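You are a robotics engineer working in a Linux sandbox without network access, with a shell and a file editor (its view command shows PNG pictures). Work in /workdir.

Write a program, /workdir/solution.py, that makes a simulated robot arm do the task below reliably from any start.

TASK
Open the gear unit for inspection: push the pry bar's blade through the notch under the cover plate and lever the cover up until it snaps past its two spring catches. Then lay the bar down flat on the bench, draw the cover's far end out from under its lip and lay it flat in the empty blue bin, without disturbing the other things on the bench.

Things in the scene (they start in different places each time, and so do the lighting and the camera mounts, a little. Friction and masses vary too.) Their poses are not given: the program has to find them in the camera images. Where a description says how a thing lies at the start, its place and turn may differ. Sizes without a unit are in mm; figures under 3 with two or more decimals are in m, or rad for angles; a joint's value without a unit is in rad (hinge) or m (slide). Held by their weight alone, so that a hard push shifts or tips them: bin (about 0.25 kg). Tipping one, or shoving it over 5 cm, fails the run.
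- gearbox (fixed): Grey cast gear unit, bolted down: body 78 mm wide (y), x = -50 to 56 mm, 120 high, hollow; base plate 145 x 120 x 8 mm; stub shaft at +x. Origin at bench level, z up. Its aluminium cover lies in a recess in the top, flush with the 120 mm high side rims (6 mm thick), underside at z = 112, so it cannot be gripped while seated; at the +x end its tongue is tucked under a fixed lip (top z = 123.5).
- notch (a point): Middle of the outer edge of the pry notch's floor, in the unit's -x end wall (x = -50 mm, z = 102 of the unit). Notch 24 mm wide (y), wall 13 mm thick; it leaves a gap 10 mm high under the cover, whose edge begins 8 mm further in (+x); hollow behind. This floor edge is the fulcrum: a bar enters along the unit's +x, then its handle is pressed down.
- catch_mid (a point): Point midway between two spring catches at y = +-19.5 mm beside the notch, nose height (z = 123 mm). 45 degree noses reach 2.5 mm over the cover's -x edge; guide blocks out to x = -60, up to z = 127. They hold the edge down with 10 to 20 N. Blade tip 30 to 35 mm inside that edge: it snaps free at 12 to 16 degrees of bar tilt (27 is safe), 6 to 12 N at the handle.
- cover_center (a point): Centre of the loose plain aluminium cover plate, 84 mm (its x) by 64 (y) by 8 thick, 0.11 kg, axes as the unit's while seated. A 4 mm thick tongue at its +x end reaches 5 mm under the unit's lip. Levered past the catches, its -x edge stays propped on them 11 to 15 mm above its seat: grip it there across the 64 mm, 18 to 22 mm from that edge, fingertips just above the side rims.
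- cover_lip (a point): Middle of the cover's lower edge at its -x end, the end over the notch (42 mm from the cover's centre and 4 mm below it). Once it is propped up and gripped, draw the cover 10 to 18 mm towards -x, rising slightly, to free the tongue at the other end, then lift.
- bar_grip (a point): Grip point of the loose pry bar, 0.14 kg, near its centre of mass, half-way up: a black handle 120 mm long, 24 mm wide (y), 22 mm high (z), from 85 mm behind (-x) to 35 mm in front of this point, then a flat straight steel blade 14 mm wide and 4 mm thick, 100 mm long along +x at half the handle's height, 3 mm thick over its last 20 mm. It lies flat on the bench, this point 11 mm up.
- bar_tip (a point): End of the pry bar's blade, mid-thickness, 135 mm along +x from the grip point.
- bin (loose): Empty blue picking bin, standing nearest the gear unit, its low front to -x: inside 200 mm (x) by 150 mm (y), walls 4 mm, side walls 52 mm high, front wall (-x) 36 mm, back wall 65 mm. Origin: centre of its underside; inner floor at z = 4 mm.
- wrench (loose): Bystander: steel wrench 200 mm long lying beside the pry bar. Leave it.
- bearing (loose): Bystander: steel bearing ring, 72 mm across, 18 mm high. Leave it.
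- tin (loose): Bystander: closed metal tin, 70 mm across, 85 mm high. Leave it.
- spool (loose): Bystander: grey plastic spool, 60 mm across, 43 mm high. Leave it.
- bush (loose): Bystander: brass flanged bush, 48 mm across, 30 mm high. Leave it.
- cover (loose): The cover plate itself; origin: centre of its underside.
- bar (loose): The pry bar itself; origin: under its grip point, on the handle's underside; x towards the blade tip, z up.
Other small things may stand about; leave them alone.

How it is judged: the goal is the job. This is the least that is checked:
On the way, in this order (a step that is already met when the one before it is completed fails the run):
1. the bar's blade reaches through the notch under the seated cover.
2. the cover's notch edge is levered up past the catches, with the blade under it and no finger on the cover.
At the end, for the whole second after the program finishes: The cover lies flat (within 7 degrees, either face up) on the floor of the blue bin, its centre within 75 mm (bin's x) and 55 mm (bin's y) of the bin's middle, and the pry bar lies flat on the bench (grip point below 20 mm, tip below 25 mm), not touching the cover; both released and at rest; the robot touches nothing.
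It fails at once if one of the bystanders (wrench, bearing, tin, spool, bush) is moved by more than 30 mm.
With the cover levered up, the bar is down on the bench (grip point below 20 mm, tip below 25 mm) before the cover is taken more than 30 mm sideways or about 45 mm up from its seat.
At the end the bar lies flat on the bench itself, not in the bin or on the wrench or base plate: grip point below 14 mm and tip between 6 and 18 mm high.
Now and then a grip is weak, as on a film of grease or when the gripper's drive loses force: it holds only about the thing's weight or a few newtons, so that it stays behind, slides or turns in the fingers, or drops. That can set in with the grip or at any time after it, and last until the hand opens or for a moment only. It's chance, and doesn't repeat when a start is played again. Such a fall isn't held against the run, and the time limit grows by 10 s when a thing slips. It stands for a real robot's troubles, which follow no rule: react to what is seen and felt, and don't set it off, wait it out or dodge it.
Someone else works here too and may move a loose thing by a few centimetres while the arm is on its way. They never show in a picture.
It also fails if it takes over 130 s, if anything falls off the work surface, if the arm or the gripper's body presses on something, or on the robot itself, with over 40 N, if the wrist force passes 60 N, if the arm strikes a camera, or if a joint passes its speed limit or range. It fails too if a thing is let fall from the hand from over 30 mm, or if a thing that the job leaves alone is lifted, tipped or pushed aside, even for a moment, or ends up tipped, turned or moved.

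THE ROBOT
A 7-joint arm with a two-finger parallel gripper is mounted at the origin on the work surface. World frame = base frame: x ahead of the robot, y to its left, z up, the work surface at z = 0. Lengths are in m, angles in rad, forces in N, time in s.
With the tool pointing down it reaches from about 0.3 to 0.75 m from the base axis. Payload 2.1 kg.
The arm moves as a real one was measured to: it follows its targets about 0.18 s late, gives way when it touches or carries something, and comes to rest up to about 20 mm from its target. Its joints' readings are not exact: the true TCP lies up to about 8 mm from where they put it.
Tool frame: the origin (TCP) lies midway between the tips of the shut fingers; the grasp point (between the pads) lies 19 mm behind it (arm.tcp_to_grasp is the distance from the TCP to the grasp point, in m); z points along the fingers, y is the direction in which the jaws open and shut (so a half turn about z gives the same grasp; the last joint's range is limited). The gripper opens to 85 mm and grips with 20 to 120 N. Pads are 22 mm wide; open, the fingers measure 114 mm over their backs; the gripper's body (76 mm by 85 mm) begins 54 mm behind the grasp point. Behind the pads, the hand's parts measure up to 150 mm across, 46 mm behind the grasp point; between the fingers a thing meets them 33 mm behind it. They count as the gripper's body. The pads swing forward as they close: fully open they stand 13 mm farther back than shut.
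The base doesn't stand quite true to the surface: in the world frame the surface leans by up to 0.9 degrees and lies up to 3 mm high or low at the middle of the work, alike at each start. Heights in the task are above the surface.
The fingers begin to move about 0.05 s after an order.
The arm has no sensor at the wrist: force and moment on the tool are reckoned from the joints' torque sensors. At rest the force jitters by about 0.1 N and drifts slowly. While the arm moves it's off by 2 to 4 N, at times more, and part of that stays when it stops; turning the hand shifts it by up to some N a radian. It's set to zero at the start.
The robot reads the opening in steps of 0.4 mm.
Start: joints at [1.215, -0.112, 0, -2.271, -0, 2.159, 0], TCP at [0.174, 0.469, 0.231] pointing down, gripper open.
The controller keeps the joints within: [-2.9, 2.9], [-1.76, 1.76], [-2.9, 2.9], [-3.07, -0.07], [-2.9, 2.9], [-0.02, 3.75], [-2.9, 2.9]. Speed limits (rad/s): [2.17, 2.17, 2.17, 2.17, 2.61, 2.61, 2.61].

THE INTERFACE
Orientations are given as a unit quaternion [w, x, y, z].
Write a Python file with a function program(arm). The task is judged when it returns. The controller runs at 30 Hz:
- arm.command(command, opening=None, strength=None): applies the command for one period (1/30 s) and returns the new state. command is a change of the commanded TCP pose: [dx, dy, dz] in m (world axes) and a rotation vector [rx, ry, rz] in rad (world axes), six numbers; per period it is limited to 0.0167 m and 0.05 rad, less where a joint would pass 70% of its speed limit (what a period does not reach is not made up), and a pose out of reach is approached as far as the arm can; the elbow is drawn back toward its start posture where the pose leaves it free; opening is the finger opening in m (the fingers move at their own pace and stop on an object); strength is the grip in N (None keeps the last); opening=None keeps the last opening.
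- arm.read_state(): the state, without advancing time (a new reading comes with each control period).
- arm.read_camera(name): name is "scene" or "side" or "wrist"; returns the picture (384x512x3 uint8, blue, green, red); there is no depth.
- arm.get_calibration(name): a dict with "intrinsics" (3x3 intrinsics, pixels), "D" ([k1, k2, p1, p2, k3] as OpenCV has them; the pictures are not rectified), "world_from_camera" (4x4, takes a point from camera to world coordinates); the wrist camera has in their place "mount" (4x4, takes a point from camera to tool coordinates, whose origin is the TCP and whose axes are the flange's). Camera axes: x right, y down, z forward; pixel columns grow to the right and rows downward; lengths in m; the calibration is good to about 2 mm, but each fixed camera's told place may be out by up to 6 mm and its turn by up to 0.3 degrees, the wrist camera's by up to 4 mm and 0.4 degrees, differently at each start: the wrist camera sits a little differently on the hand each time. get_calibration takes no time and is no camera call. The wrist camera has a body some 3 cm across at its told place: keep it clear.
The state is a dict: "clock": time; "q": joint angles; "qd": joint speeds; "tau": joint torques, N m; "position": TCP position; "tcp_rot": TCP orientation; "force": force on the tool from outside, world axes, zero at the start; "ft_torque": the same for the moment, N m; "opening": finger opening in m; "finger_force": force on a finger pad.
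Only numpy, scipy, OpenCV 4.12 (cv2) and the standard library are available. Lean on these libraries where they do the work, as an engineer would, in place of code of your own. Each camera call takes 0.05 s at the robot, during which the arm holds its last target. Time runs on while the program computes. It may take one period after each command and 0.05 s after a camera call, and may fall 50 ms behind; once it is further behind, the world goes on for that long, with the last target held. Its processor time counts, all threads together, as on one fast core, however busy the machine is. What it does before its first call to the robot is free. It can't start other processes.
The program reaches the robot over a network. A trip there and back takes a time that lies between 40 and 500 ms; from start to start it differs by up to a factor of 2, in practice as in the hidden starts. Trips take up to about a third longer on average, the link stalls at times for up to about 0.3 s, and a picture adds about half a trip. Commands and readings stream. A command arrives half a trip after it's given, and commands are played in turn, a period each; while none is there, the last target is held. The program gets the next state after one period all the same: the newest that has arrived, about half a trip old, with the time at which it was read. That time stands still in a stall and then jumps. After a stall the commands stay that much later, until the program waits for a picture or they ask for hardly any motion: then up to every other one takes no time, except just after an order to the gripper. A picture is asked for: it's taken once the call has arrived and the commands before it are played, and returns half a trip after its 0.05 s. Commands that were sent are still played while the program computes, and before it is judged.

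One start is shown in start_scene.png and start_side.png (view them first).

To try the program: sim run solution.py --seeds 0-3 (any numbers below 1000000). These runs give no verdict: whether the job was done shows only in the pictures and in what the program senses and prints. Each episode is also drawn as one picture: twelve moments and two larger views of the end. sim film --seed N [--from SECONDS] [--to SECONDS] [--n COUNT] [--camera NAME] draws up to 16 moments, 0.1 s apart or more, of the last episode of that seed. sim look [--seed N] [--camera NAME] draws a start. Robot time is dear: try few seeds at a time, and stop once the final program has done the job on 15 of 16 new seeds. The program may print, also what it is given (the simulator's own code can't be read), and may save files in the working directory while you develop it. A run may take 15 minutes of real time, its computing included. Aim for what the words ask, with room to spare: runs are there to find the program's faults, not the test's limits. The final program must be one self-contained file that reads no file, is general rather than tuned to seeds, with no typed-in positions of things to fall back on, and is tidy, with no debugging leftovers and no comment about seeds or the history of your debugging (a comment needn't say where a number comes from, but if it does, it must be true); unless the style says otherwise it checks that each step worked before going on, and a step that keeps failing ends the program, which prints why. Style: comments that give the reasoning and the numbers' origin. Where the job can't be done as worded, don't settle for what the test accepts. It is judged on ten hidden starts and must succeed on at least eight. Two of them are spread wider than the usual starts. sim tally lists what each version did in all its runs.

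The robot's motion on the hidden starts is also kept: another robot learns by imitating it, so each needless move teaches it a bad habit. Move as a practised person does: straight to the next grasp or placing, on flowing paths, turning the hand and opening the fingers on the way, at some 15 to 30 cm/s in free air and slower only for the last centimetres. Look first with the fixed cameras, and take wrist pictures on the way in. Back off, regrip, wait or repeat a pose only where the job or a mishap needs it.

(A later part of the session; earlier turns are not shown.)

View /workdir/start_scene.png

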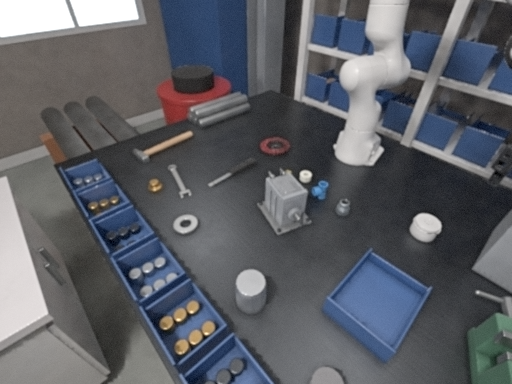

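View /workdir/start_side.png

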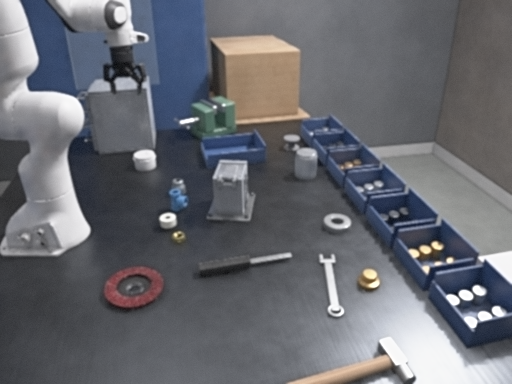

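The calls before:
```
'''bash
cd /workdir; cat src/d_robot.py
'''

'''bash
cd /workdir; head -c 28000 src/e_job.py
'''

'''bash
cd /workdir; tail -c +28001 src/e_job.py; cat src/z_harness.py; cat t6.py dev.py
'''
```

```text

# ---------------------------------------------------------------- the arm

# All planning is for the "hand" frame: at the TCP, z up the fingers and x towards the wrist
# camera, so that a level hand points down. It is the tool frame turned half round y.
FLIP = pitch(np.pi)
START_JOINTS = np.array([1.215, -0.112, 0, -2.271, 0, 2.159, 0])
LAST_JOINT_LIMIT = 2.9
# Franka Panda geometry (modified DH: a, d, sin alpha); it reproduces the reported TCP exactly.
LINKS = [(0, 0.333, 0), (0, 0, -1), (0, 0.316, 1), (0.0825, 0, 1), (-0.0825, 0.384, -1), (0, 0, 1), (0.088, 0, 1)]
FLANGE, HAND_LENGTH = 0.107, 0.1734


def kinematics(q):
    """Hand pose, and the Jacobians of the TCP, the flange, the wrist and the elbow."""
    T, axes, origins = np.eye(4), np.empty((7, 3)), np.empty((7, 3))
    for j, ((a, d, sa), c, s) in enumerate(zip(LINKS, np.cos(q), np.sin(q))):
        ca = 1 - abs(sa)
        T = T @ [[c, -s, 0, a], [s * ca, c * ca, -sa, -d * sa], [s * sa, c * sa, ca, d * ca], [0, 0, 0, 1]]
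        axes[j], origins[j] = T[:3, 2], T[:3, 3]
    flange = T[:3, 3] + FLANGE * T[:3, 2]
    T[:3, 3] = flange + HAND_LENGTH * T[:3, 2]
    points = np.array([T[:3, 3], flange, origins[5], origins[3]])
    linear = np.cross(axes, points[:, None] - origins)
    return T @ FLIP, *(np.c_[v, axes].T * (np.arange(7) < n) for v, n in zip(linear, (7, 7, 5, 3)))


class Servo:
    """A model of how the arm follows its commands, used to choose them.

    The arm hangs on soft springs and its joints stick, which leaves it some 8 mm and 2 degrees
    short. With the numbers below, fitted to recorded free moves, the model follows those moves
    to about 0.5 mm. Steering the model cancels friction and lag without the network's delay."""

    JOINT_SPRINGS = np.array([40, 30, 50, 25, 35, 25, 10.0])  # N m/rad
    FLANGE_SPRINGS = np.repeat([419.0, 16.0], 3)  # N/m, N m/rad
    FRICTION = np.array([0.58, 0.96, 0.69, 0.98, 0.88, 0.58, 0.53])  # N m
    BIAS = np.array([0.57, 2.03, 0.29, -1.18, -0.05, 0, 0])  # N m
    JOINT_DAMPERS = np.array([3.85, 6.7, 5.8, 5.6, 2.9, 2.3, 0.9])  # N m s/rad
    FLANGE_DAMPERS = np.repeat([38.7, 2.1], 3)  # N s/m, N m s/rad
    MASSES = (1.25, 4.4, 6.8)  # kg, lumped at the flange, the wrist and the elbow
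    ELBOW_PULL = np.array([0, 1, 1, 1, 1, 1, 0]) * 0.02  # per period, towards the start posture
    # Just inside the controller's limits per period, beyond which it would drop motion.
    JOINT_STEP = np.repeat([2.17, 2.61], (4, 3)) * 0.66 * DT
    SHIFT_STEP, TURN_STEP = 0.016, 0.048

    def __init__(self, q):
        self.target = START_JOINTS.copy()
        self.q = q.copy()

    def settle(self, springs, torque):
        """Joint motion until friction holds each joint again (Gauss-Seidel)."""
        motion, torque = np.zeros(7), torque.copy()
        for _ in range(8):
            for j in range(7):
                free = torque[j] + springs[j, j] * motion[j]
                new = (free - min(max(free, -self.FRICTION[j]), self.FRICTION[j])) / springs[j, j]
                torque -= springs[j] * (new - motion[j])
                motion[j] = new
        return motion

    def command(self, goal, velocity, acceleration, force):
        """The command that takes the hand through `goal` while `force` from outside acts on the TCP."""
        commanded, J, *_ = kinematics(self.target)
        hand, J_hand, *bodies = kinematics(self.q)
        delta = wanted = difference(goal, hand)
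        free = np.ones(7)
        for _ in range(2):
            inverse = (J * free).T @ np.linalg.inv((J * free) @ J.T + 1e-6 * np.eye(6))
            drift = (np.diag(free) - inverse @ (J * free)) @ (self.ELBOW_PULL * (START_JOINTS - self.target))
            if abs(self.target[6] + (inverse @ wanted + drift)[6]) < LAST_JOINT_LIMIT:
                break
            free[6] = 0  # at the last joint's stop the controller swings the elbow instead
        flange = bodies[0]
        springs = np.diag(self.JOINT_SPRINGS) + flange.T @ (self.FLANGE_SPRINGS[:, None] * flange)
        dampers = np.diag(self.JOINT_DAMPERS) + flange.T @ (self.FLANGE_DAMPERS[:, None] * flange)
        inertia = sum(m * B[:3].T @ B[:3] for m, B in zip(self.MASSES, bodies))
        spread = np.linalg.pinv(J_hand)
        load = (self.BIAS + J_hand[:3].T @ force
                - dampers @ (spread @ velocity + drift / DT) - inertia @ spread @ acceleration)
        for attempt in range(5):
            delta = delta / max(1, np.linalg.norm(delta[:3]) / self.SHIFT_STEP, np.linalg.norm(delta[3:]) / self.TURN_STEP,
                                np.max(np.abs(inverse @ delta) / np.maximum(self.JOINT_STEP - np.abs(drift), 0.02)))
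            step = inverse @ delta + drift
            motion = self.settle(springs, springs @ (self.target + step - self.q) + load)
            miss = wanted - J_hand @ motion
            if attempt == 4 or np.linalg.norm(miss * [1, 1, 1, 0.15, 0.15, 0.15]) < 0.15 * MM:
                break
            delta = delta + miss
        self.target += step
        self.target[6] = np.clip(self.target[6], -LAST_JOINT_LIMIT, LAST_JOINT_LIMIT)
        self.q += motion
        return difference(kinematics(self.target)[0], commanded)

    def correct(self, q):
        """Take over the joint angles of an arm that rests free of contact."""
        self.target += q - self.q
        self.q = q.copy()


FAST, NEAR, FINE = 0.28, 0.10, 0.05  # m/s: in free air, near things, at contact
TURN_RADIUS = 0.21  # m: a turn counts as the arc at this radius, so FAST allows 1.3 rad/s
ACCELERATION = 0.55  # m/s^2


def coordinates(T):
    return np.r_[T[:3, 3], Rotation.from_matrix(T[:3, :3]).as_euler("xyz")]


def trajectory(start, last_joint, waypoints):
    """One pose per period along a smooth path, from rest to rest.

    A waypoint is (pose or bare position, top speed near it). The path is a quadratic B-spline:
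    it leaves and arrives along the outer legs and rounds the corners between them."""
    points = [coordinates(start)]
    # With the hand down, the last joint stands at about: bearing from the base - heading + pi.
    bearing = np.arctan2(start[1, 3], start[0, 3])
    points[0][5] += 2 * np.pi * np.round((bearing - points[0][5] + np.pi - last_joint) / (2 * np.pi))
    yaw = points[0][5]
    for where, _ in waypoints:
        if np.shape(where) == (3,):
            points.append(np.r_[where, [np.nan] * 3])
            continue
        point = coordinates(where)
        bearing = np.arctan2(point[1], point[0])
        nearest = yaw + wrap(point[5] - yaw)
        # Turn the short way, unless that leads well past the last joint's stop.
        past_stop = abs(bearing - nearest + np.pi) > np.pi + (15 * DEG if abs(nearest - yaw) < 45 * DEG else 0)
        yaw = point[5] = bearing + np.pi - wrap(bearing - nearest + np.pi) if past_stop else nearest
        points.append(point)
    points = np.array(points)
    along = np.r_[0, np.cumsum(np.linalg.norm(np.diff(points[:, :3], axis=0), axis=1) + 1e-6)]
    known = ~np.isnan(points[:, 3])
    for k in (3, 4, 5):
        points[:, k] = np.interp(along, along[known], points[known, k])
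    degree = min(2, len(points) - 1)
    knots = np.r_[[0] * degree, np.linspace(0, 1, len(points) - degree + 1), [1] * degree]
    speeds = [waypoints[0][1]] + [speed for _, speed in waypoints]
    curve = BSpline(knots, np.c_[points, speeds], degree)(np.linspace(0, 1, 300))
    path, limit = curve[:, :6], curve[:, 6]

    steps = np.diff(path, axis=0)
    ds = np.maximum(np.linalg.norm(steps[:, :3], axis=1), TURN_RADIUS * np.linalg.norm(steps[:, 3:], axis=1)) + 1e-9
    bend = np.linalg.norm(np.diff(steps[:, :3] / ds[:, None], axis=0), axis=1) / ds[1:] + 1e-9
    speed = np.r_[0, np.minimum(limit[1:-1], np.sqrt(1.5 * ACCELERATION / bend)), 0]
    for i in range(1, len(speed)):
        speed[i] = min(speed[i], np.sqrt(speed[i - 1] ** 2 + 2 * ACCELERATION * ds[i - 1]))
    for i in reversed(range(len(ds))):
        speed[i] = min(speed[i], np.sqrt(speed[i + 1] ** 2 + 2 * ACCELERATION * ds[i]))
    times = np.r_[0, np.cumsum(2 * ds / (speed[1:] + speed[:-1]))]
    ticks = np.arange(-4, times[-1] / DT + 5) * DT
    # A running mean over five periods takes the jerk out.
    rows = np.column_stack([np.convolve(np.interp(ticks, times, x), np.ones(5) / 5, "valid") for x in path.T])
    poses = np.tile(np.eye(4), (len(rows), 1, 1))
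    poses[:, :3, :3] = Rotation.from_euler("xyz", rows[:, 3:]).as_matrix()
    poses[:, :3, 3] = rows[:, :3]
    return poses


class Robot:
    CRASH = 25.0  # N: ends any move, well short of the 40 N allowed

    def __init__(self, arm):
        self.arm = arm
        self.state = arm.read_state()
        self.servo = Servo(self.state["q"])
        self.aim = self.hand()
        self.calibration = {name: arm.get_calibration(name) for name in ("scene", "side", "wrist")}
        self.mount = self.calibration["wrist"]["mount"]
        self.held = None  # width and weight of what is in the hand
        self.order = (None, None)
        self.forces = deque([self.state["force"]], maxlen=5)

    def force(self, count):
        """Median of the last readings: a knock, as when the pads land, shows in only one or two."""
        return np.median(list(self.forces)[-count:], axis=0)

    def hand(self):
        return kinematics(self.state["q"])[0]

    def step(self, velocity=np.zeros(6), acceleration=np.zeros(6), press=0.0):
        weight = self.held[1] if self.held else 0.0
        command = self.servo.command(self.aim, velocity, acceleration, np.array([0, 0, press - weight]))
        self.state = self.arm.command(command, *self.order)
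        self.forces.append(self.state["force"])
        self.order = (None, None)

    def dwell(self, periods):
        for _ in range(periods):
            self.step()

    def move(self, *waypoints, guard=CRASH, direction=None, press=lambda hand: 0.0):
        """Follow a path; False if the force (along `direction`, if given) changed by `guard` on the way.

        `press` gives the force in N with which to bear down at each pose."""
        before = self.force(5)
        poses = trajectory(self.aim, self.servo.q[6], waypoints)
        arriving = np.zeros(6)
        for self.aim, following in zip(poses, [*poses[1:], poses[-1]]):
            leaving = difference(following, self.aim) / DT
            self.step((arriving + leaving) / 2, (leaving - arriving) / DT, press(self.aim))
            arriving = leaving
            force = self.force(3) - before
            felt = np.linalg.norm(force) if direction is None else force @ direction
            if felt > guard or np.linalg.norm(force) > self.CRASH:
                self.halt()
                return False
            if self.held and self.state["opening"] < self.held[0] - 6 * MM:
                self.held = None
                self.brake(leaving)
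                raise Slipped("it left the fingers")
        return True

    def brake(self, velocity):
        for share in np.linspace(1, 0, 8):
            self.aim = moved(self.aim, share * velocity * DT)
            self.step(share * velocity)

    def halt(self):
        """Take the push off after a touch: commands are well ahead of what has been felt."""
        self.aim = self.hand()
        self.dwell(6)

    def open(self, opening):
        """Order an opening; it is sent with the next command."""
        self.held = None
        self.order = (opening, None)

    def loosen(self):
        """Hold with the least force, so that the thing can swivel in the pads as it is set down."""
        self.order = (0.0, 20.0)

    def release(self, opening):
        """Open, and wait until the pads are clear of the thing."""
        clear = min(self.state["opening"] + 5 * MM, opening - 2 * MM)
        self.open(opening)
        for _ in range(45):
            self.dwell(1)
            if self.state["opening"] > clear:
                return
        raise Failure("the fingers do not open")

    def grip(self, width, weight, strength):
        """Close; True if the fingers come to bear on something of this width."""
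        self.order = (0.0, strength)
        for _ in range(60):
            self.dwell(1)
            opening = self.state["opening"]
            if opening < width - 6 * MM:
                return False
            if opening < width + 3 * MM and self.state["finger_force"] > 0.3 * strength:
                break
        self.dwell(2)  # the knock of closing dies down
        opening = self.state["opening"]
        if abs(opening - width) < 5 * MM:
            self.held = (opening, weight)
        return self.held is not None

    def picture(self, name):
        picture = self.arm.read_camera(name)
        self.state = self.arm.read_state()
        self.forces.extend([self.state["force"]] * 5)
        return picture

    def fixed_views(self):
        return [View(self.picture(name), self.calibration[name], self.calibration[name]["world_from_camera"])
                for name in ("scene", "side")]

    def look(self, touching=False):
        """A wrist view. The arm is given a moment to catch up, so that its joints tell the camera's pose."""
        self.dwell(2)
        picture = self.picture("wrist")
        if not touching and np.linalg.norm(self.state["force"]) < 12:  # a pushed arm would mislead the model
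            self.servo.correct(self.state["q"])
            self.aim = self.hand()
        return View(picture, self.calibration["wrist"], self.hand() @ FLIP @ self.mount)
```

```text

# ---------------------------------------------------------------- planning

BAR_WIDTH, BAR_WEIGHT, BAR_STRENGTH = 24 * MM, 1.4, 115.0  # a firm grip: it takes part of the lever's moment
COVER_WIDTH, COVER_WEIGHT, COVER_STRENGTH = 64 * MM, 1.1, 70.0
BAR_OPENING = 42 * MM  # 9 mm to spare each side, yet clear of a wrench lying alongside
COVER_OPENING = 78 * MM
TIPS_BACK = 6 * MM  # at 64 mm of opening the fingertips stand this far behind the TCP (57 mm links)
CLEAR_HEIGHT = 0.19  # m: a carried bar or the fingertips pass well over the unit's 127 mm
UP = np.array([0.0, 0.0, 1.0])
TOUCH = 10.0  # N: the force reading is off by 4 N or more in motion

# The cover's lower edge is past the noses at 11 mm of rise. Short of that their friction holds
# it up too, but it is not free. The arm gives by some 5 mm, so this depth puts the tip about
# 36 mm inside the edge, and this tilt then raises the edge by some 16 mm. The handle's end
# stays 28 mm over the bench, clear of the 18 mm bearing.
BLADE_DEPTH, LEVER_TILT = 51 * MM, 22 * DEG
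PAST_CATCHES = 12 * MM
# Going in nose down, the step 20 mm behind the blade's tip cannot catch on the notch's floor.
ENTRY_TILT = -3 * DEG


def above(T, height):
    return shift(z=height) @ T


def distance(A, B):
    return np.linalg.norm(A[:3, 3] - B[:3, 3])


def hand_on_bar(along, lean):
    """The hand in the bar's frame. The camera is on the blade's side, and leaning the hand back
    lets it see the tip and the notch together. The pads' lower corners stay 5 mm off the bench."""
    return shift(along, 0, 5 * MM + 11 * MM * abs(np.sin(lean))) @ pitch(lean)


def overreach(hand):
    """How far a pose asks the wrist beyond 0.69 m from the shoulder (a straight arm is 0.72 m)."""
    wrist = apply(hand, (0, 0, FLANGE + HAND_LENGTH)) - (0, 0, LINKS[0][1])
    along = wrist @ hand[:3, 2]
    return max(0.0, np.hypot(along, np.sqrt(wrist @ wrist - along ** 2) - LINKS[6][0]) - 0.69)


HANDLE_POINTS = box_points((-85, 35), (-12, 12), (0, 0))
# Pads, finger links and body of the hand when it is shut on the bar.
HAND_POINTS = np.vstack([box_points((-11, 11), (-27, 27), (0, 36)), box_points((-19, 19), (-42, 42), (38, 38)),
                         box_points((-19, 19), (-65, 65), (62, 62)), box_points((-38, 38), (-43, 43), (73, 73))])


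def gap_to_tin(points, tin):
    sideways = np.linalg.norm(points[:, :2] - tin, axis=1) - TIN_RADIUS
    return np.maximum(sideways, points[:, 2] - TIN_HEIGHT).min()


def plan_lever(gearbox, tin, bar, clutter):
    """Where to hold the bar and at what skew to enter the notch, so that the pressed-down handle
    and the hand miss the tin and the arm can reach. Returns (along, lean, skew, gap to the tin)."""
    options = []
    # A 14 mm blade passes the 24 mm notch and its guide blocks at up to about 22 degrees.
    for skew in np.array([0, 5, -5, 10, -10, 14, -14, 18, -18, 21, -21]) * DEG:
        pressed = bar_at_notch(gearbox, skew, BLADE_DEPTH, tilt=LEVER_TILT + 2 * DEG)
        handle = apply(pressed, HANDLE_POINTS)
        handle_gap = gap_to_tin(handle, tin)
        # Other things' heights are unknown; a little skew to keep the low end off them is cheap.
        over_something = clutter.room(handle[handle[:, 2] < 45 * MM, :2]).min() < 4 * MM
        for along in np.array([12, -25, -60]) * MM:
            for lean in np.array([18, 10, 2]) * DEG:
                grasp = hand_on_bar(along, lean)
                gap = min(handle_gap, gap_to_tin(apply(pressed @ grasp, HAND_POINTS), tin))
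                stretch = overreach(pressed @ grasp) + overreach(bar @ grasp)
                cost = (abs(skew) / DEG + 7 * over_something + (12 - along / MM) / 6 + (18 - lean / DEG) / 2
                        + 4 * max(0, 10 - gap / MM) + 3 * stretch / MM)
                options.append((cost, along, lean, skew, gap))
                if cost < 1e-6:
                    return options[-1][1:]
    return min(options)[1:]


def plan_bar_place(clutter, gearbox, tin, along, start):
    """The clear place behind the notch that takes the least travel and turning from `start`, or None."""
    grid = start[:2, 3] + np.stack(np.meshgrid(*[np.arange(-0.3, 0.301, 0.015)] * 2), -1).reshape(-1, 2)
    spine = np.arange(-85, 136, 20)[:, None] * MM
    best, least = None, np.inf
    for swing in np.arange(-90, 91, 15) * DEG:
        R = turn(heading(start) + swing)
        line = grid[:, None] + spine * R[:2, 0]
        fingers = grid + along * R[:2, 0]
        radius = np.linalg.norm(fingers, axis=1)
        coming_down = 0.3 * (start[:2, 3] + spine * start[:2, 0]) + 0.7 * line
        # 25 mm to spare round the bar and the fingers, more where the wide hand passes the tin.
        clear = ((clutter.room(line).min(1) > 37 * MM) & (clutter.room(fingers) > 60 * MM)
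                 & (radius > 0.36) & (radius < 0.66) & (np.linalg.norm(fingers - tin, axis=1) > 0.14)
                 & (np.linalg.norm(coming_down - tin, axis=2).min(1) > 0.09)
                 & (((line - gearbox[:2, 3]) @ gearbox[:2, 0]).max(1) < -0.095))
        cost = np.where(clear, np.linalg.norm(grid - start[:2, 3], axis=1) + 0.15 * abs(swing), np.inf)
        if cost.min() < least:
            best, least = shift(*grid[cost.argmin()]) @ R, cost.min()
    return best


# ---------------------------------------------------------------- the job

def attempts(count, what):
    """Counts the tries of a step, and ends the program when they are used up."""
    yield from range(count)
    raise Failure(f"{what} failed {count} times")


class Job:
    """The steps, and what is known so far of where things are.

    The scores that decide whether a thing was really seen are set between those of true and of
    false matches in recorded pictures."""

    def __init__(self, robot):
        self.robot = robot
        robot.mount = correct_mount(robot.picture("wrist"), robot.calibration["wrist"])
        for _ in attempts(3, "finding the gear unit, the bar and the bin"):
            self.first_views = views = robot.fixed_views()
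            self.gearbox, gearbox_score = find_gearbox(views)
            self.bar, self.bar_seen = find_bar(views, BENCH, BENCH_REACH, ALL_ROUND, 4 * MM)
            self.bin, bin_score = find_bin(views, BENCH, BENCH_REACH, 7 * MM)
            if gearbox_score > 0.35 and self.bar_seen > 0.55 and bin_score > 0.25:
                break
        self.tin = find_tin(views)
        self.clutter = Clutter(views, self.bar)
        self.along, self.lean, self.skew, gap = plan_lever(self.gearbox, self.tin, self.bar, self.clutter)
        if gap < 2 * MM:
            raise Failure("the tin stands where the handle must go down, and it may not be moved")
        self.rise = 0.0  # of the cover's notch edge
        self.hanging = False  # the blade is in the notch
        self.steady, self.last_view = True, None  # after a stroke: the bar kept its place in the hand; the picture
        self.bar_home = None  # where the bar was first picked up
        self.grasp = None  # the hand in the frame of the thing it holds
        self.cover = None  # its pose once it has been seen away from its hinge

    def run(self):
        for _ in attempts(2, "keeping the cover propped up"):
            self.open_cover()
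            self.put_bar_away()
            if self.move_cover():
                return

    def travel(self, goal, *first):
        """To `goal`, by the waypoints `first` and then over everything on the bench."""
        a = (first[-1][0] if first else self.robot.aim)[:3, 3]
        b = goal[:3, 3]
        vias = []
        if np.linalg.norm((b - a)[:2]) > 0.08:
            if a[2] < CLEAR_HEIGHT - 0.03:
                vias.append((*a[:2], CLEAR_HEIGHT + 0.01))
            middle = (a + b)[:2] / 2
            if np.linalg.norm(middle) < 0.36:  # bow outwards round the robot's base
                vias.append((*(middle * 0.42 / np.linalg.norm(middle)), CLEAR_HEIGHT + 0.02))
            if b[2] < CLEAR_HEIGHT - 0.06:
                vias.append((*b[:2], CLEAR_HEIGHT))
        if not self.robot.move(*first, *[(via, FAST) for via in vias], (goal, FAST), guard=2 * TOUCH):
            raise Failure("the arm ran into something on its way")

    def lift_off(self):
        """The first waypoint of a move from among things: straight up."""
        return [(above(self.robot.aim, 0.04), FAST)] if self.robot.aim[2, 3] < CLEAR_HEIGHT - 0.04 else []

    def come_down(self, target, *first):
        """Onto `target` from straight above, slowly at the end. False if something is in the way."""
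        return self.robot.move(*first, (above(target, 0.03), 0.16), (above(target, 0.012), NEAR), (target, FINE),
                               guard=TOUCH, direction=UP)

    def stand_clear(self):
        """Raise the empty hand and open it wide, for a view of what lies below."""
        robot = self.robot
        robot.open(0.085)
        self.travel(above(level(robot.aim), max(0.0, CLEAR_HEIGHT + 0.02 - robot.aim[2, 3])), *self.lift_off())
        return robot.look()

    # ------------------------------------------------------------ the bar

    def search_for_bar(self):
        """After a mishap it hangs in the notch or lies on the bench, most likely right below."""
        view = self.stand_clear()
        below = shift(*view.eye[:2])
        found = [(*find_bar([view], below, (0.2, 0.2), ALL_ROUND, 3 * MM, self.clutter), False)]
        if self.hanging:
            for rise in (self.rise, self.rise + 8 * MM):  # a hanging bar lifts a free cover further
                T, _ = best_fit(view, BAR, hanging_bars(self.gearbox, self.skew, rise), (3, 3, 1, 0, 1, 4), (5, 3, 1.5))
                found.append((T, bar_score(view, T) + 0.15, True))  # its hidden tip costs it some score
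        if max(score for _, score, _ in found) < 0.9:
            found.append((*find_bar(self.robot.fixed_views(), BENCH, BENCH_REACH, ALL_ROUND, 4 * MM, self.clutter), False))
        self.bar, self.bar_seen, self.hanging = max(found, key=lambda f: f[1])

    def lost_bar(self):
        print("The bar slipped out of the hand.")
        # If it merely stayed behind, the wrist camera finds it on the way back down.
        if self.hanging or np.linalg.norm((self.robot.hand() - self.bar)[:2, 3]) > 0.08:
            self.search_for_bar()

    def close_on_bar(self):
        robot = self.robot
        if not robot.grip(BAR_WIDTH, BAR_WEIGHT, BAR_STRENGTH):
            robot.release(BAR_OPENING)
            return False
        # The pads centre and square the handle; its place along them and its pitch remain.
        x, _, z, _, nose_down, _ = coordinates(inv(self.bar) @ robot.hand())
        self.grasp = shift(x, 0, z) @ pitch(-nose_down)
        return True

    def pick_bar(self):
        robot = self.robot
        for _ in attempts(4, "picking up the bar"):
            lean = min(self.lean, 42 * DEG - elevation(self.bar))
            grasp = hand_on_bar(self.along, lean)
            robot.open(BAR_OPENING)
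            # 75 mm back along the fingers the camera has both of the bar's ends in view.
            look = self.bar @ grasp @ shift(z=0.075)
            self.travel(look, *(self.lift_off() if distance(look, robot.aim) > 0.1 else []))
            view = robot.look()
            if self.hanging:
                self.look_at_unit(view)
                bar, score = see_bar_in_notch(view, self.gearbox, self.skew, self.rise)
            else:
                bar, score = see_bar(view, self.bar)
            if score < 0.7 or score + self.bar_seen < 1.7:  # the wrench reaches 0.8 in a view, the bar 1.0
                self.search_for_bar()
                continue
            self.bar, self.bar_seen = bar, score
            if self.bar_home is None:
                self.bar_home = level(bar)
            if self.come_down(bar @ grasp) and self.close_on_bar():
                return

    def at_notch(self, depth, height=0.0, tilt=0.0):
        return bar_at_notch(self.gearbox, self.skew, depth, height, tilt) @ self.grasp

    def way_out(self):
        """Waypoints that level the bar and draw it back out of the notch."""
        bar = inv(self.gearbox) @ self.robot.aim @ inv(self.grasp)
        depth, tilt = depth_of(bar, np.eye(4)), elevation(bar)
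        return [(self.at_notch(0.8 * depth, 2 * MM, 0.4 * tilt), NEAR), (self.at_notch(0, 5 * MM), 0.15),
                (self.at_notch(-40 * MM, 8 * MM), FAST)]

    def look_at_unit(self, view):
        self.gearbox, _ = see_housing(view, HOUSING, self.gearbox, 15 * MM)
        self.rise = max(0.0, rise_of(see_cover(view, self.gearbox)[0], self.gearbox))

    def insert(self):
        """Bring the blade into the notch. False if the bar has shifted too far in the hand for that."""
        robot = self.robot
        first, trim = self.lift_off(), 0.0
        for attempt in attempts(4, "getting the blade into the notch"):
            # The camera's view ends 16 degrees ahead of the fingers' direction. With the blade 25 mm
            # above the catches, it should see the unit's top up to its middle. After a miss the tip
            # matters more, and stays back, where it shows against the dark wall.
            camera = self.grasp @ FLIP @ robot.mount
            ahead = camera[0, 3] + (camera[2, 3] + 23 * MM) * np.tan(elevation(self.grasp) + 16 * DEG)
            self.travel(self.at_notch(max(0.0, 180 * MM - ahead) - 22 * MM * (attempt > 0), 50 * MM), *first)
            view, first = robot.look(), []
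            expected = robot.hand() @ inv(self.grasp)
            bar, score = see_held_bar(view, expected, self.grasp[0, 3], 0.92 if attempt == 0 else np.inf)
            self.grasp = inv(bar) @ robot.hand()
            turned = abs(elevation(inv(expected) @ bar))
            if score < 0.7 or turned > 7 * DEG or self.grasp[0, 3] > 24 * MM:
                return False
            if turned > 1.2 * DEG:
                trim = 0.0
            gearbox, score = see_housing(view, HOUSING if self.rise > 2 * MM else CLOSED_UNIT, self.gearbox, 25 * MM)
            if score < 0.35:
                continue
            self.gearbox = gearbox
            # The notch is open from above for its first 8 mm. Gliding down through that stretch
            # clears first the floor's edge and then the cover's by some 5 mm. (depth, height, speed)
            path = [(-5, 34, 0.15), (-4, 13, NEAR), (4, 1, FINE), (14, 1, FINE), (BLADE_DEPTH / MM, 2.5, NEAR)]
            if robot.move(*[(self.at_notch(d * MM, h * MM + trim, ENTRY_TILT), speed) for d, h, speed in path], guard=TOUCH):
                self.hanging = True
                return True
            print("The blade met an edge at the notch; trying again.")
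            # Tip or step stop at the wall (depth 0 or 20 mm) if too low, at the cover (8 or 28 mm) if too high.
            stop = depth_of(robot.aim @ inv(self.grasp), self.gearbox)
            trim += 3.5 * MM if stop < 5 * MM or 15 * MM < stop < 25 * MM else -3.5 * MM
            first = [(robot.aim @ inv(self.grasp) @ shift(-max(stop, 0) - 10 * MM) @ self.grasp, NEAR)]

    def lever(self):
        """Press the handle down and see how far the cover rose. True if it is past the catches."""
        robot = self.robot

        def tilt_at(hand):
            return elevation(inv(self.gearbox) @ hand @ inv(self.grasp))

        def press(hand):
            # Bear down with some 0.8 N m about the fulcrum from the blade's touch to the snap;
            # else the pads would have to twist the whole moment.
            return np.interp(tilt_at(hand) / DEG, (2, 9, 14, 20), (0, 0.8, 0.8, 0.1)) / (0.085 - self.along)

        for tilt in (LEVER_TILT, LEVER_TILT + 2.5 * DEG):
            stroke = np.linspace(tilt_at(robot.aim), tilt, 4)[1:]
            robot.move(*[(self.at_notch(BLADE_DEPTH, 0, t), 0.08) for t in stroke], press=press)
            self.last_view = view = robot.look(touching=True)
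            housing, _ = see_housing(view, HOUSING, self.gearbox, 8 * MM)
            cover, cover_score = see_cover(view, housing)
            expected = robot.hand() @ inv(self.grasp)
            bar, score = best_fit(view, STUB, [expected], (2, 1.5, 1, 0.3, 0.4, 1))
            self.steady = score > 0.8 and distance(bar, expected) < 2.5 * MM
            if cover_score < 0.3:
                # Held far back, the cover is out of view. A bar that kept its place in a hand that
                # went all the way down has raised it; the look before gripping it will confirm that.
                self.rise = PAST_CATCHES if self.steady and distance(robot.hand(), robot.aim) < 7 * MM else 0.0
            else:
                self.rise = max(0.0, rise_of(cover, housing))
            if self.rise >= PAST_CATCHES:
                return True
            if not self.steady:
                break
        return False

    def regrip_in_notch(self):
        """Renew a grip that gave way. A blade well under the held-down cover carries the bar meanwhile."""
        robot = self.robot
        housing, housing_score = see_housing(self.last_view, HOUSING, self.gearbox, 8 * MM)
        _, cover_score = see_cover(self.last_view, housing)
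        bar, score = see_bar_in_notch(self.last_view, housing, self.skew, self.rise)
        if (self.steady or min(housing_score, cover_score) < 0.4 or self.rise > 8 * MM
                or score < 0.85 or depth_of(bar, housing) < 28 * MM):
            return False
        print("The bar gave way in the hand; taking a new grip.")
        self.bar = bar
        robot.release(BAR_OPENING)
        if not (robot.move((bar @ hand_on_bar(self.along, self.lean), NEAR), guard=TOUCH) and self.close_on_bar()):
            raise Slipped
        return True

    def open_cover(self):
        robot = self.robot
        for _ in attempts(5, "levering the cover past the catches"):
            try:
                if not robot.held:
                    self.pick_bar()
                if not self.hanging and not self.insert():
                    print("The bar has shifted in the hand; setting it down for a new grip.")
                    self.lay_bar_down([(shift(*-0.08 * self.gearbox[:3, 0]) @ robot.aim, FAST)], shifted=True)
                elif self.lever() or (self.regrip_in_notch() and self.lever()):
                    return
                elif self.steady:
                    print("The cover did not come up; going in again.")
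                    robot.move(*self.way_out())
                    self.hanging = False
                else:
                    self.lay_bar_down(self.way_out(), shifted=True)
            except Slipped:
                self.lost_bar()

    def lay_bar_down(self, first, shifted=False):
        """Leave by the waypoints `first` and set the bar on the bench. True if it is then seen lying flat."""
        robot = self.robot
        if shifted:
            self.grasp = hand_on_bar(self.along, self.lean)
        start = first[-1][0] @ inv(self.grasp)
        place = plan_bar_place(self.clutter, self.gearbox, self.tin, self.grasp[0, 3], start)
        if place is None:  # the bench is full behind the notch: back where it came from, over the top
            place = self.bar_home
            first = first + [(above(first[-1][0], 0.07), FAST), (above(place @ self.grasp, CLEAR_HEIGHT), FAST)]
        place = above(place, self.bar_home[2, 3] - place[2, 3])
        target = above(place @ self.grasp, -2 * MM)  # 2 mm of spring make sure that it touches
        if not self.come_down(target, *first, (above(target, 0.11), FAST)):
            if robot.aim[2, 3] - target[2, 3] > 8 * MM:
                # One end came down first, so the bar has turned in the pads: let it swivel back.
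                robot.loosen()
                if not robot.move((target, FINE), guard=2 * TOUCH) and robot.aim[2, 3] - target[2, 3] > 20 * MM:
                    raise Failure("the bar cannot be brought down to the bench")
        self.bar, self.hanging = place, False
        robot.release(BAR_OPENING)
        self.bar, self.bar_seen = see_bar(robot.look(touching=True), place)
        return self.bar_is_down()

    def bar_is_down(self):
        """Whether it was seen flat on the bench, with nothing under its handle (the blade overhangs low things)."""
        handle = apply(self.bar, HANDLE_POINTS * [1, 0.5, 1])[:, :2]
        return self.bar_seen > 0.75 and not self.hanging and self.clutter.room(handle).min() > 0

    def put_bar_away(self):
        robot = self.robot
        for _ in attempts(4, "laying the bar down"):
            try:
                if not robot.held:
                    self.pick_bar()
                if self.lay_bar_down(self.way_out() if self.hanging else [(above(robot.aim, 0.14), FAST)]):
                    return
            except Slipped:
                print("The bar slipped out of the hand.")
            self.search_for_bar()
            if self.bar_is_down():
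                return

    # ------------------------------------------------------------ the cover

    def pick_cover_from_unit(self, disturbed):
        """Grip the propped cover, and return the waypoints that draw it from under the lip.

        None if there is no grip; self.cover is then None too if the cover is not on the unit."""
        robot = self.robot
        # 20 mm from the edge, fingertips 2 mm above the 120 mm rims.
        def hand_for(cover):
            x, y, z = apply(inv(self.gearbox) @ cover, (-22 * MM, 0, 0))
            return self.gearbox @ shift(x, y, max(z, 122 * MM) - TIPS_BACK) @ turn(heading(inv(self.gearbox) @ cover))

        self.travel(above(hand_for(cover_on(self.gearbox, 13 * MM)), 0.05), *self.lift_off())
        view = robot.look()
        self.gearbox, _ = see_housing(view, HOUSING if disturbed else PROPPED_UNIT, self.gearbox, 10 * MM)
        cover, score = see_cover(view, self.gearbox, range(0, 25, 4) if disturbed else (0,))
        if disturbed and score < 0.55:
            cover, score = see_loose_cover(view, self.gearbox @ shift(z=122 * MM), (0.05, 0.04))
            score -= 0.3
        if score < 0.45:
            self.cover = None
            return None
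        self.cover, self.rise = cover, rise_of(cover, self.gearbox)
        if self.rise < 6 * MM or not self.come_down(hand_for(cover)) or not self.close_on_cover():
            return None
        # The edge goes up 3 mm more to clear the guide blocks, while the tongue stays down.
        drawn = cover_on(self.gearbox, self.rise)[:3, 3] - cover[:3, 3]
        rest = max(0.0, 16 * MM - drawn @ self.gearbox[:3, 0])
        raised = cover @ shift(50 * MM) @ pitch(-3 * MM / COVER_HINGE) @ shift(-50 * MM)
        return [(raised @ shift(-0.2 * rest) @ self.grasp, FINE), (raised @ shift(-0.8 * rest) @ self.grasp, FINE),
                (above(raised @ shift(-rest), 3 * MM) @ self.grasp, NEAR),
                (above(raised @ shift(-rest), 0.06) @ self.grasp, FAST)]

    def close_on_cover(self):
        robot = self.robot
        if not robot.grip(COVER_WIDTH, COVER_WEIGHT, COVER_STRENGTH):
            robot.release(COVER_OPENING)
            return False
        x, _, z, _, nose_down, _ = coordinates(inv(self.cover) @ robot.hand())
        self.grasp = shift(x, 0, z) @ pitch(-nose_down)
        return True

    def in_bin(self, cover):
        x, y, z = (inv(self.bin) @ cover)[:3, 3]
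        return abs(x) < 70 * MM and abs(y) < 48 * MM and z < 20 * MM and tilt_of(cover) < 5 * DEG

    def pick_loose_cover(self):
        """Grip a dropped cover at its middle. Returns the first waypoints of carrying it, or None."""
        robot = self.robot

        def hand_for(cover):
            if abs(wrap(heading(cover) - heading(robot.aim))) > np.pi / 2:
                cover = cover @ turn(np.pi)
            self.cover = cover
            return cover @ shift(z=1 * MM - TIPS_BACK)

        self.travel(above(level(hand_for(self.cover)), 0.1), *self.lift_off())
        cover, score = see_loose_cover(robot.look(), level(self.cover), (0.04, 0.04))
        if score < 0.6:
            self.cover = None
            return None
        target = hand_for(cover)
        if self.in_bin(cover) or not self.come_down(target, (above(target, 0.06), FAST)) or not self.close_on_cover():
            return None
        return self.lift_off()

    def put_cover_in_bin(self, first):
        """Carry the cover to the bin and lay it down. Returns its pose as seen afterwards, or None."""
        robot = self.robot
        # Jaws along the bin's 200 mm, where the hand has room.
        way_round = turn(np.copysign(np.pi / 2, wrap(heading(self.cover) - heading(self.bin))))
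        for _ in attempts(3, "lowering the cover into the bin"):
            self.travel(above(self.bin @ way_round @ self.grasp, 0.145), *first)
            view = robot.look()
            seen, score = see_bin(view, self.bin)
            self.bin = seen if score > 0.3 else find_bin(robot.fixed_views(), self.bin, (0.1, 0.1), 5 * MM)[0]
            expected = robot.hand() @ inv(self.grasp)
            cover, _ = see_held_cover(view, expected, self.grasp[0, 3])
            droop = -elevation(inv(expected) @ cover)
            place = self.bin @ way_round @ shift(z=4 * MM)
            target = above(place @ self.grasp, -1 * MM)
            if droop < 8 * DEG:
                down = self.come_down(target, (above(target, 0.08), FAST))
            else:
                # It has swung down in the pads: set its low end on the floor and lay it over about that.
                print("The cover has turned in the hand; laying it down over its low end.")
                reach = 50 * MM - (inv(cover) @ robot.hand())[0, 3]
                arc = [shift(*(place[:3, 0] * reach * (1 - np.cos(a)) + UP * reach * np.sin(a))) @ target
                       for a in droop * np.array([1, 0.7, 0.35, 0])]
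                robot.move((above(arc[0], 0.04), FAST), (above(arc[0], 3 * MM), FINE), guard=TOUCH, direction=UP)
                robot.loosen()
                down = robot.move(*[(T, FINE) for T in arc[1:]], guard=TOUCH, direction=UP)
            if down or robot.aim[2, 3] - target[2, 3] < 15 * MM:
                break
            first = self.lift_off()
        robot.release(COVER_OPENING)
        self.travel(above(robot.aim, 0.09))
        cover, score = see_loose_cover(robot.look(), place, (0.07, 0.07))
        return cover if score > 0.6 else None

    def move_cover(self):
        """From the unit into the bin. False if the cover has dropped back onto its seat."""
        robot = self.robot
        on_unit = True
        for attempt in attempts(6, "bringing the cover into the bin"):
            try:
                robot.open(COVER_OPENING)
                first = self.pick_cover_from_unit(attempt > 0) if on_unit else self.pick_loose_cover()
                if first is not None:
                    self.cover, on_unit = self.put_cover_in_bin(first), False
                elif on_unit and self.cover is not None and self.rise < 6 * MM:
                    return False
            except Slipped:
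                print("The cover slipped out of the hand.")
                robot.open(COVER_OPENING)
                # Near the unit it has most likely stayed on it, and the wrist camera will tell.
                on_unit = np.linalg.norm((robot.hand() - self.gearbox)[:2, 3]) < 0.09
                if on_unit:
                    continue
                self.cover = None
            if self.cover is None:
                self.stand_clear()
                self.cover, score = find_cover(robot.fixed_views(), self.first_views)
                on_unit = score < 0.6
            elif self.in_bin(self.cover):
                return True


def program(arm):
    try:
        Job(Robot(arm)).run()
    except Failure as why:
        print(f"Stopped: {why}.")
    else:
        print("Done: the cover is in the bin and the bar on the bench.")
```

```text

# ---- development harness (not part of the solution)
import pickle as _pk, time as _t, traceback as _tb
_program = program
_REC = {'steps': [], 'see': [], 'pics': []}
def _show(T): return np.round(np.r_[T[:3,3]*1e3,Rotation.from_matrix(T[:3,:3]).as_euler('xyz',degrees=True)],1).tolist()
_now=[None]
def _wrap(name, shape):
    f=globals()[name]
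    def g(view,*a,**k):
        t=_t.process_time();r=f(view,*a,**k)
        v=view[-1] if isinstance(view,list) else view
        if isinstance(view,list) and len(view)==1 and len(a[2])<60: return r
        exp=[x for x in a if np.shape(x)==(4,4)]
        _REC['see'].append((name,shape,v.grey.astype('u1'),v.K,v.camera,r[0],r[1],exp,len(_REC['pics'])-1))
        print('%5.1f'%_now[0].state['clock'],name,_show(r[0]),'rel',_show(inv(exp[0])@r[0]) if exp and name[0]=='s' else '','s=%.2f'%r[1],'%dms'%((_t.process_time()-t)*1e3));return r
    globals()[name]=g
for _n,_s in (('see_bar','BAR'),('see_held_bar','BLADE'),('see_housing','HOUSING'),('see_cover','COVER'),('see_bin','BIN'),('find_bar','BAR'),('see_loose_cover','PLATE'),('see_held_cover','COVER'),('see_bar_in_notch','BAR'),('find_cover','PLATE')):
    if _n in globals(): _wrap(_n,_s)
_step=Robot.step
def _st(self,*a,**k):
    _step(self,*a,**k);press=0;_REC['steps'].append((self.aim,self.state,self.servo.q.copy(),press,self.servo.target.copy()))
Robot.step=_st
_pic=Robot.picture
def _p(self,name):
    a=self.state;im=_pic(self,name);_REC['pics'].append((name,im,a,self.state,self.calibration[name],self.mount))
    if name=='wrist' and _REC['steps']: print('      look: off aim',np.round(difference(self.hand(),self.aim)*[1e3,1e3,1e3,57,57,57],1).tolist(),'qd %.3f'%np.abs(self.state['qd']).max(),'F',np.round(self.state['force'],1).tolist(),'q7 %.2f q4 %.2f'%(self.state['q'][6],self.state['q'][3]),'op %.1f'%(self.state['opening']*1e3))
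    return im
Robot.picture=_p
_init=Robot.__init__
def _i(self,arm): _init(self,arm);_now[0]=self
Robot.__init__=_i
def program(arm):
    try: _program(arm)
    except Exception: print(_tb.format_exc())
    f='data/tmp_%d.pkl'%int(_REC['pics'][0][1].sum());_pk.dump(_REC,open(f,'wb'));print('FILE',f)
_pl=plan_lever
def plan_lever(*a):
    r=_pl(*a);print('plan along %.0f lean %.0f skew %.0f gap %.0f'%(r[0]/MM,r[1]/DEG,r[2]/DEG,r[3]/MM));return r
_ro=rise_of
def rise_of(*a):
    r=_ro(*a);print('      RISE %.1f'%(r/MM));return r

_lv=Job.lever
def _l(self):
    r=_lv(self);print('      lever',r,'steady',self.steady);return r
Job.lever=_l
from dev import *
exec(open('src/c_find.py').read())
ims=[]
for seed in sys.argv[1:]:
    R=pickle.load(open('data/r_%s.pkl'%seed,'rb'))
    for s in R['see']:
        if s[0]=='see_housing' and R['pics'][s[8]][3]['opening']>.07:
            p=R['pics'][s[8]];v=View(p[1],p[4],s[4])
            H,sc=see_housing(v,PROPPED_UNIT,s[7][0],.01);C,cs=see_cover(v,H)
            print(seed,show(inv(s[7][0])@H),'%.2f'%sc,'rise %.1f %.2f'%(rise_of(C,H)*1e3,cs),show(inv(H)@C)[:2])
            ims.append(draw(v,[(PROPPED_UNIT,H)],4,(apply(H,[0,0,.12]),90)))
mont(ims[:6],2)
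import pickle,glob,time,numpy as np,cv2
exec(open('src/a_head.py').read()+open('src/b_vision.py').read())
np.set_printoptions(linewidth=200,suppress=True,precision=2)
def tool(s): return pose(s['position'],Rotation.from_quat(np.roll(s['tcp_rot'],-1)).as_rotvec())
def draw(view,items,z=2,crop=None,gamma=.8):
    im=cv2.cvtColor(np.uint8(255*(view.grey/255)**gamma),cv2.COLOR_GRAY2BGR)
    x0=y0=0
    if crop is not None:
        c,r=crop;c=np.clip(view.project(c),r,np.array([512,384])-r).astype(int);x0,y0=c-r;im=im[y0:y0+2*r,x0:x0+2*r]
    im=cv2.resize(im,None,fx=z,fy=z,interpolation=2)
    for k,(sh,T) in enumerate(items):
        e=sh.ends[sh.visible(apply(inv(T),view.eye))];m=e.mean(1,keepdims=True);e=m+(e-m)*.5
        uv=(view.project(apply(T,e))-[x0,y0]+.5)*z-.5
        cv2.polylines(im,list(np.int32(np.clip(uv,-1e4,1e4)*16)),False,[(0,0,255),(0,255,0),(255,255,0),(0,255,255),(255,0,255)][k%5],1,16,4)
    return im
def mont(ims,n,fn='o.png'):
    ims=list(ims)+[ims[0]*0]*(-len(ims)%n);cv2.imwrite(fn,np.vstack([np.hstack(ims[i:i+n]) for i in range(0,len(ims),n)]))
def G(i): return pickle.load(open('data/g_%03d.pkl'%i,'rb'))
def fixed(d): return [View(d[n],d[n+'_c'],d[n+'_c']['world_from_camera']) for n in ('scene','side')]
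def show(T): return np.r_[T[:3,3]*1e3,Rotation.from_matrix(T[:3,:3]).as_euler('xyz',degrees=True)]
import sys,types
sys.modules['program']=types.ModuleType('program');sys.modules['program'].Shape=Shape
```

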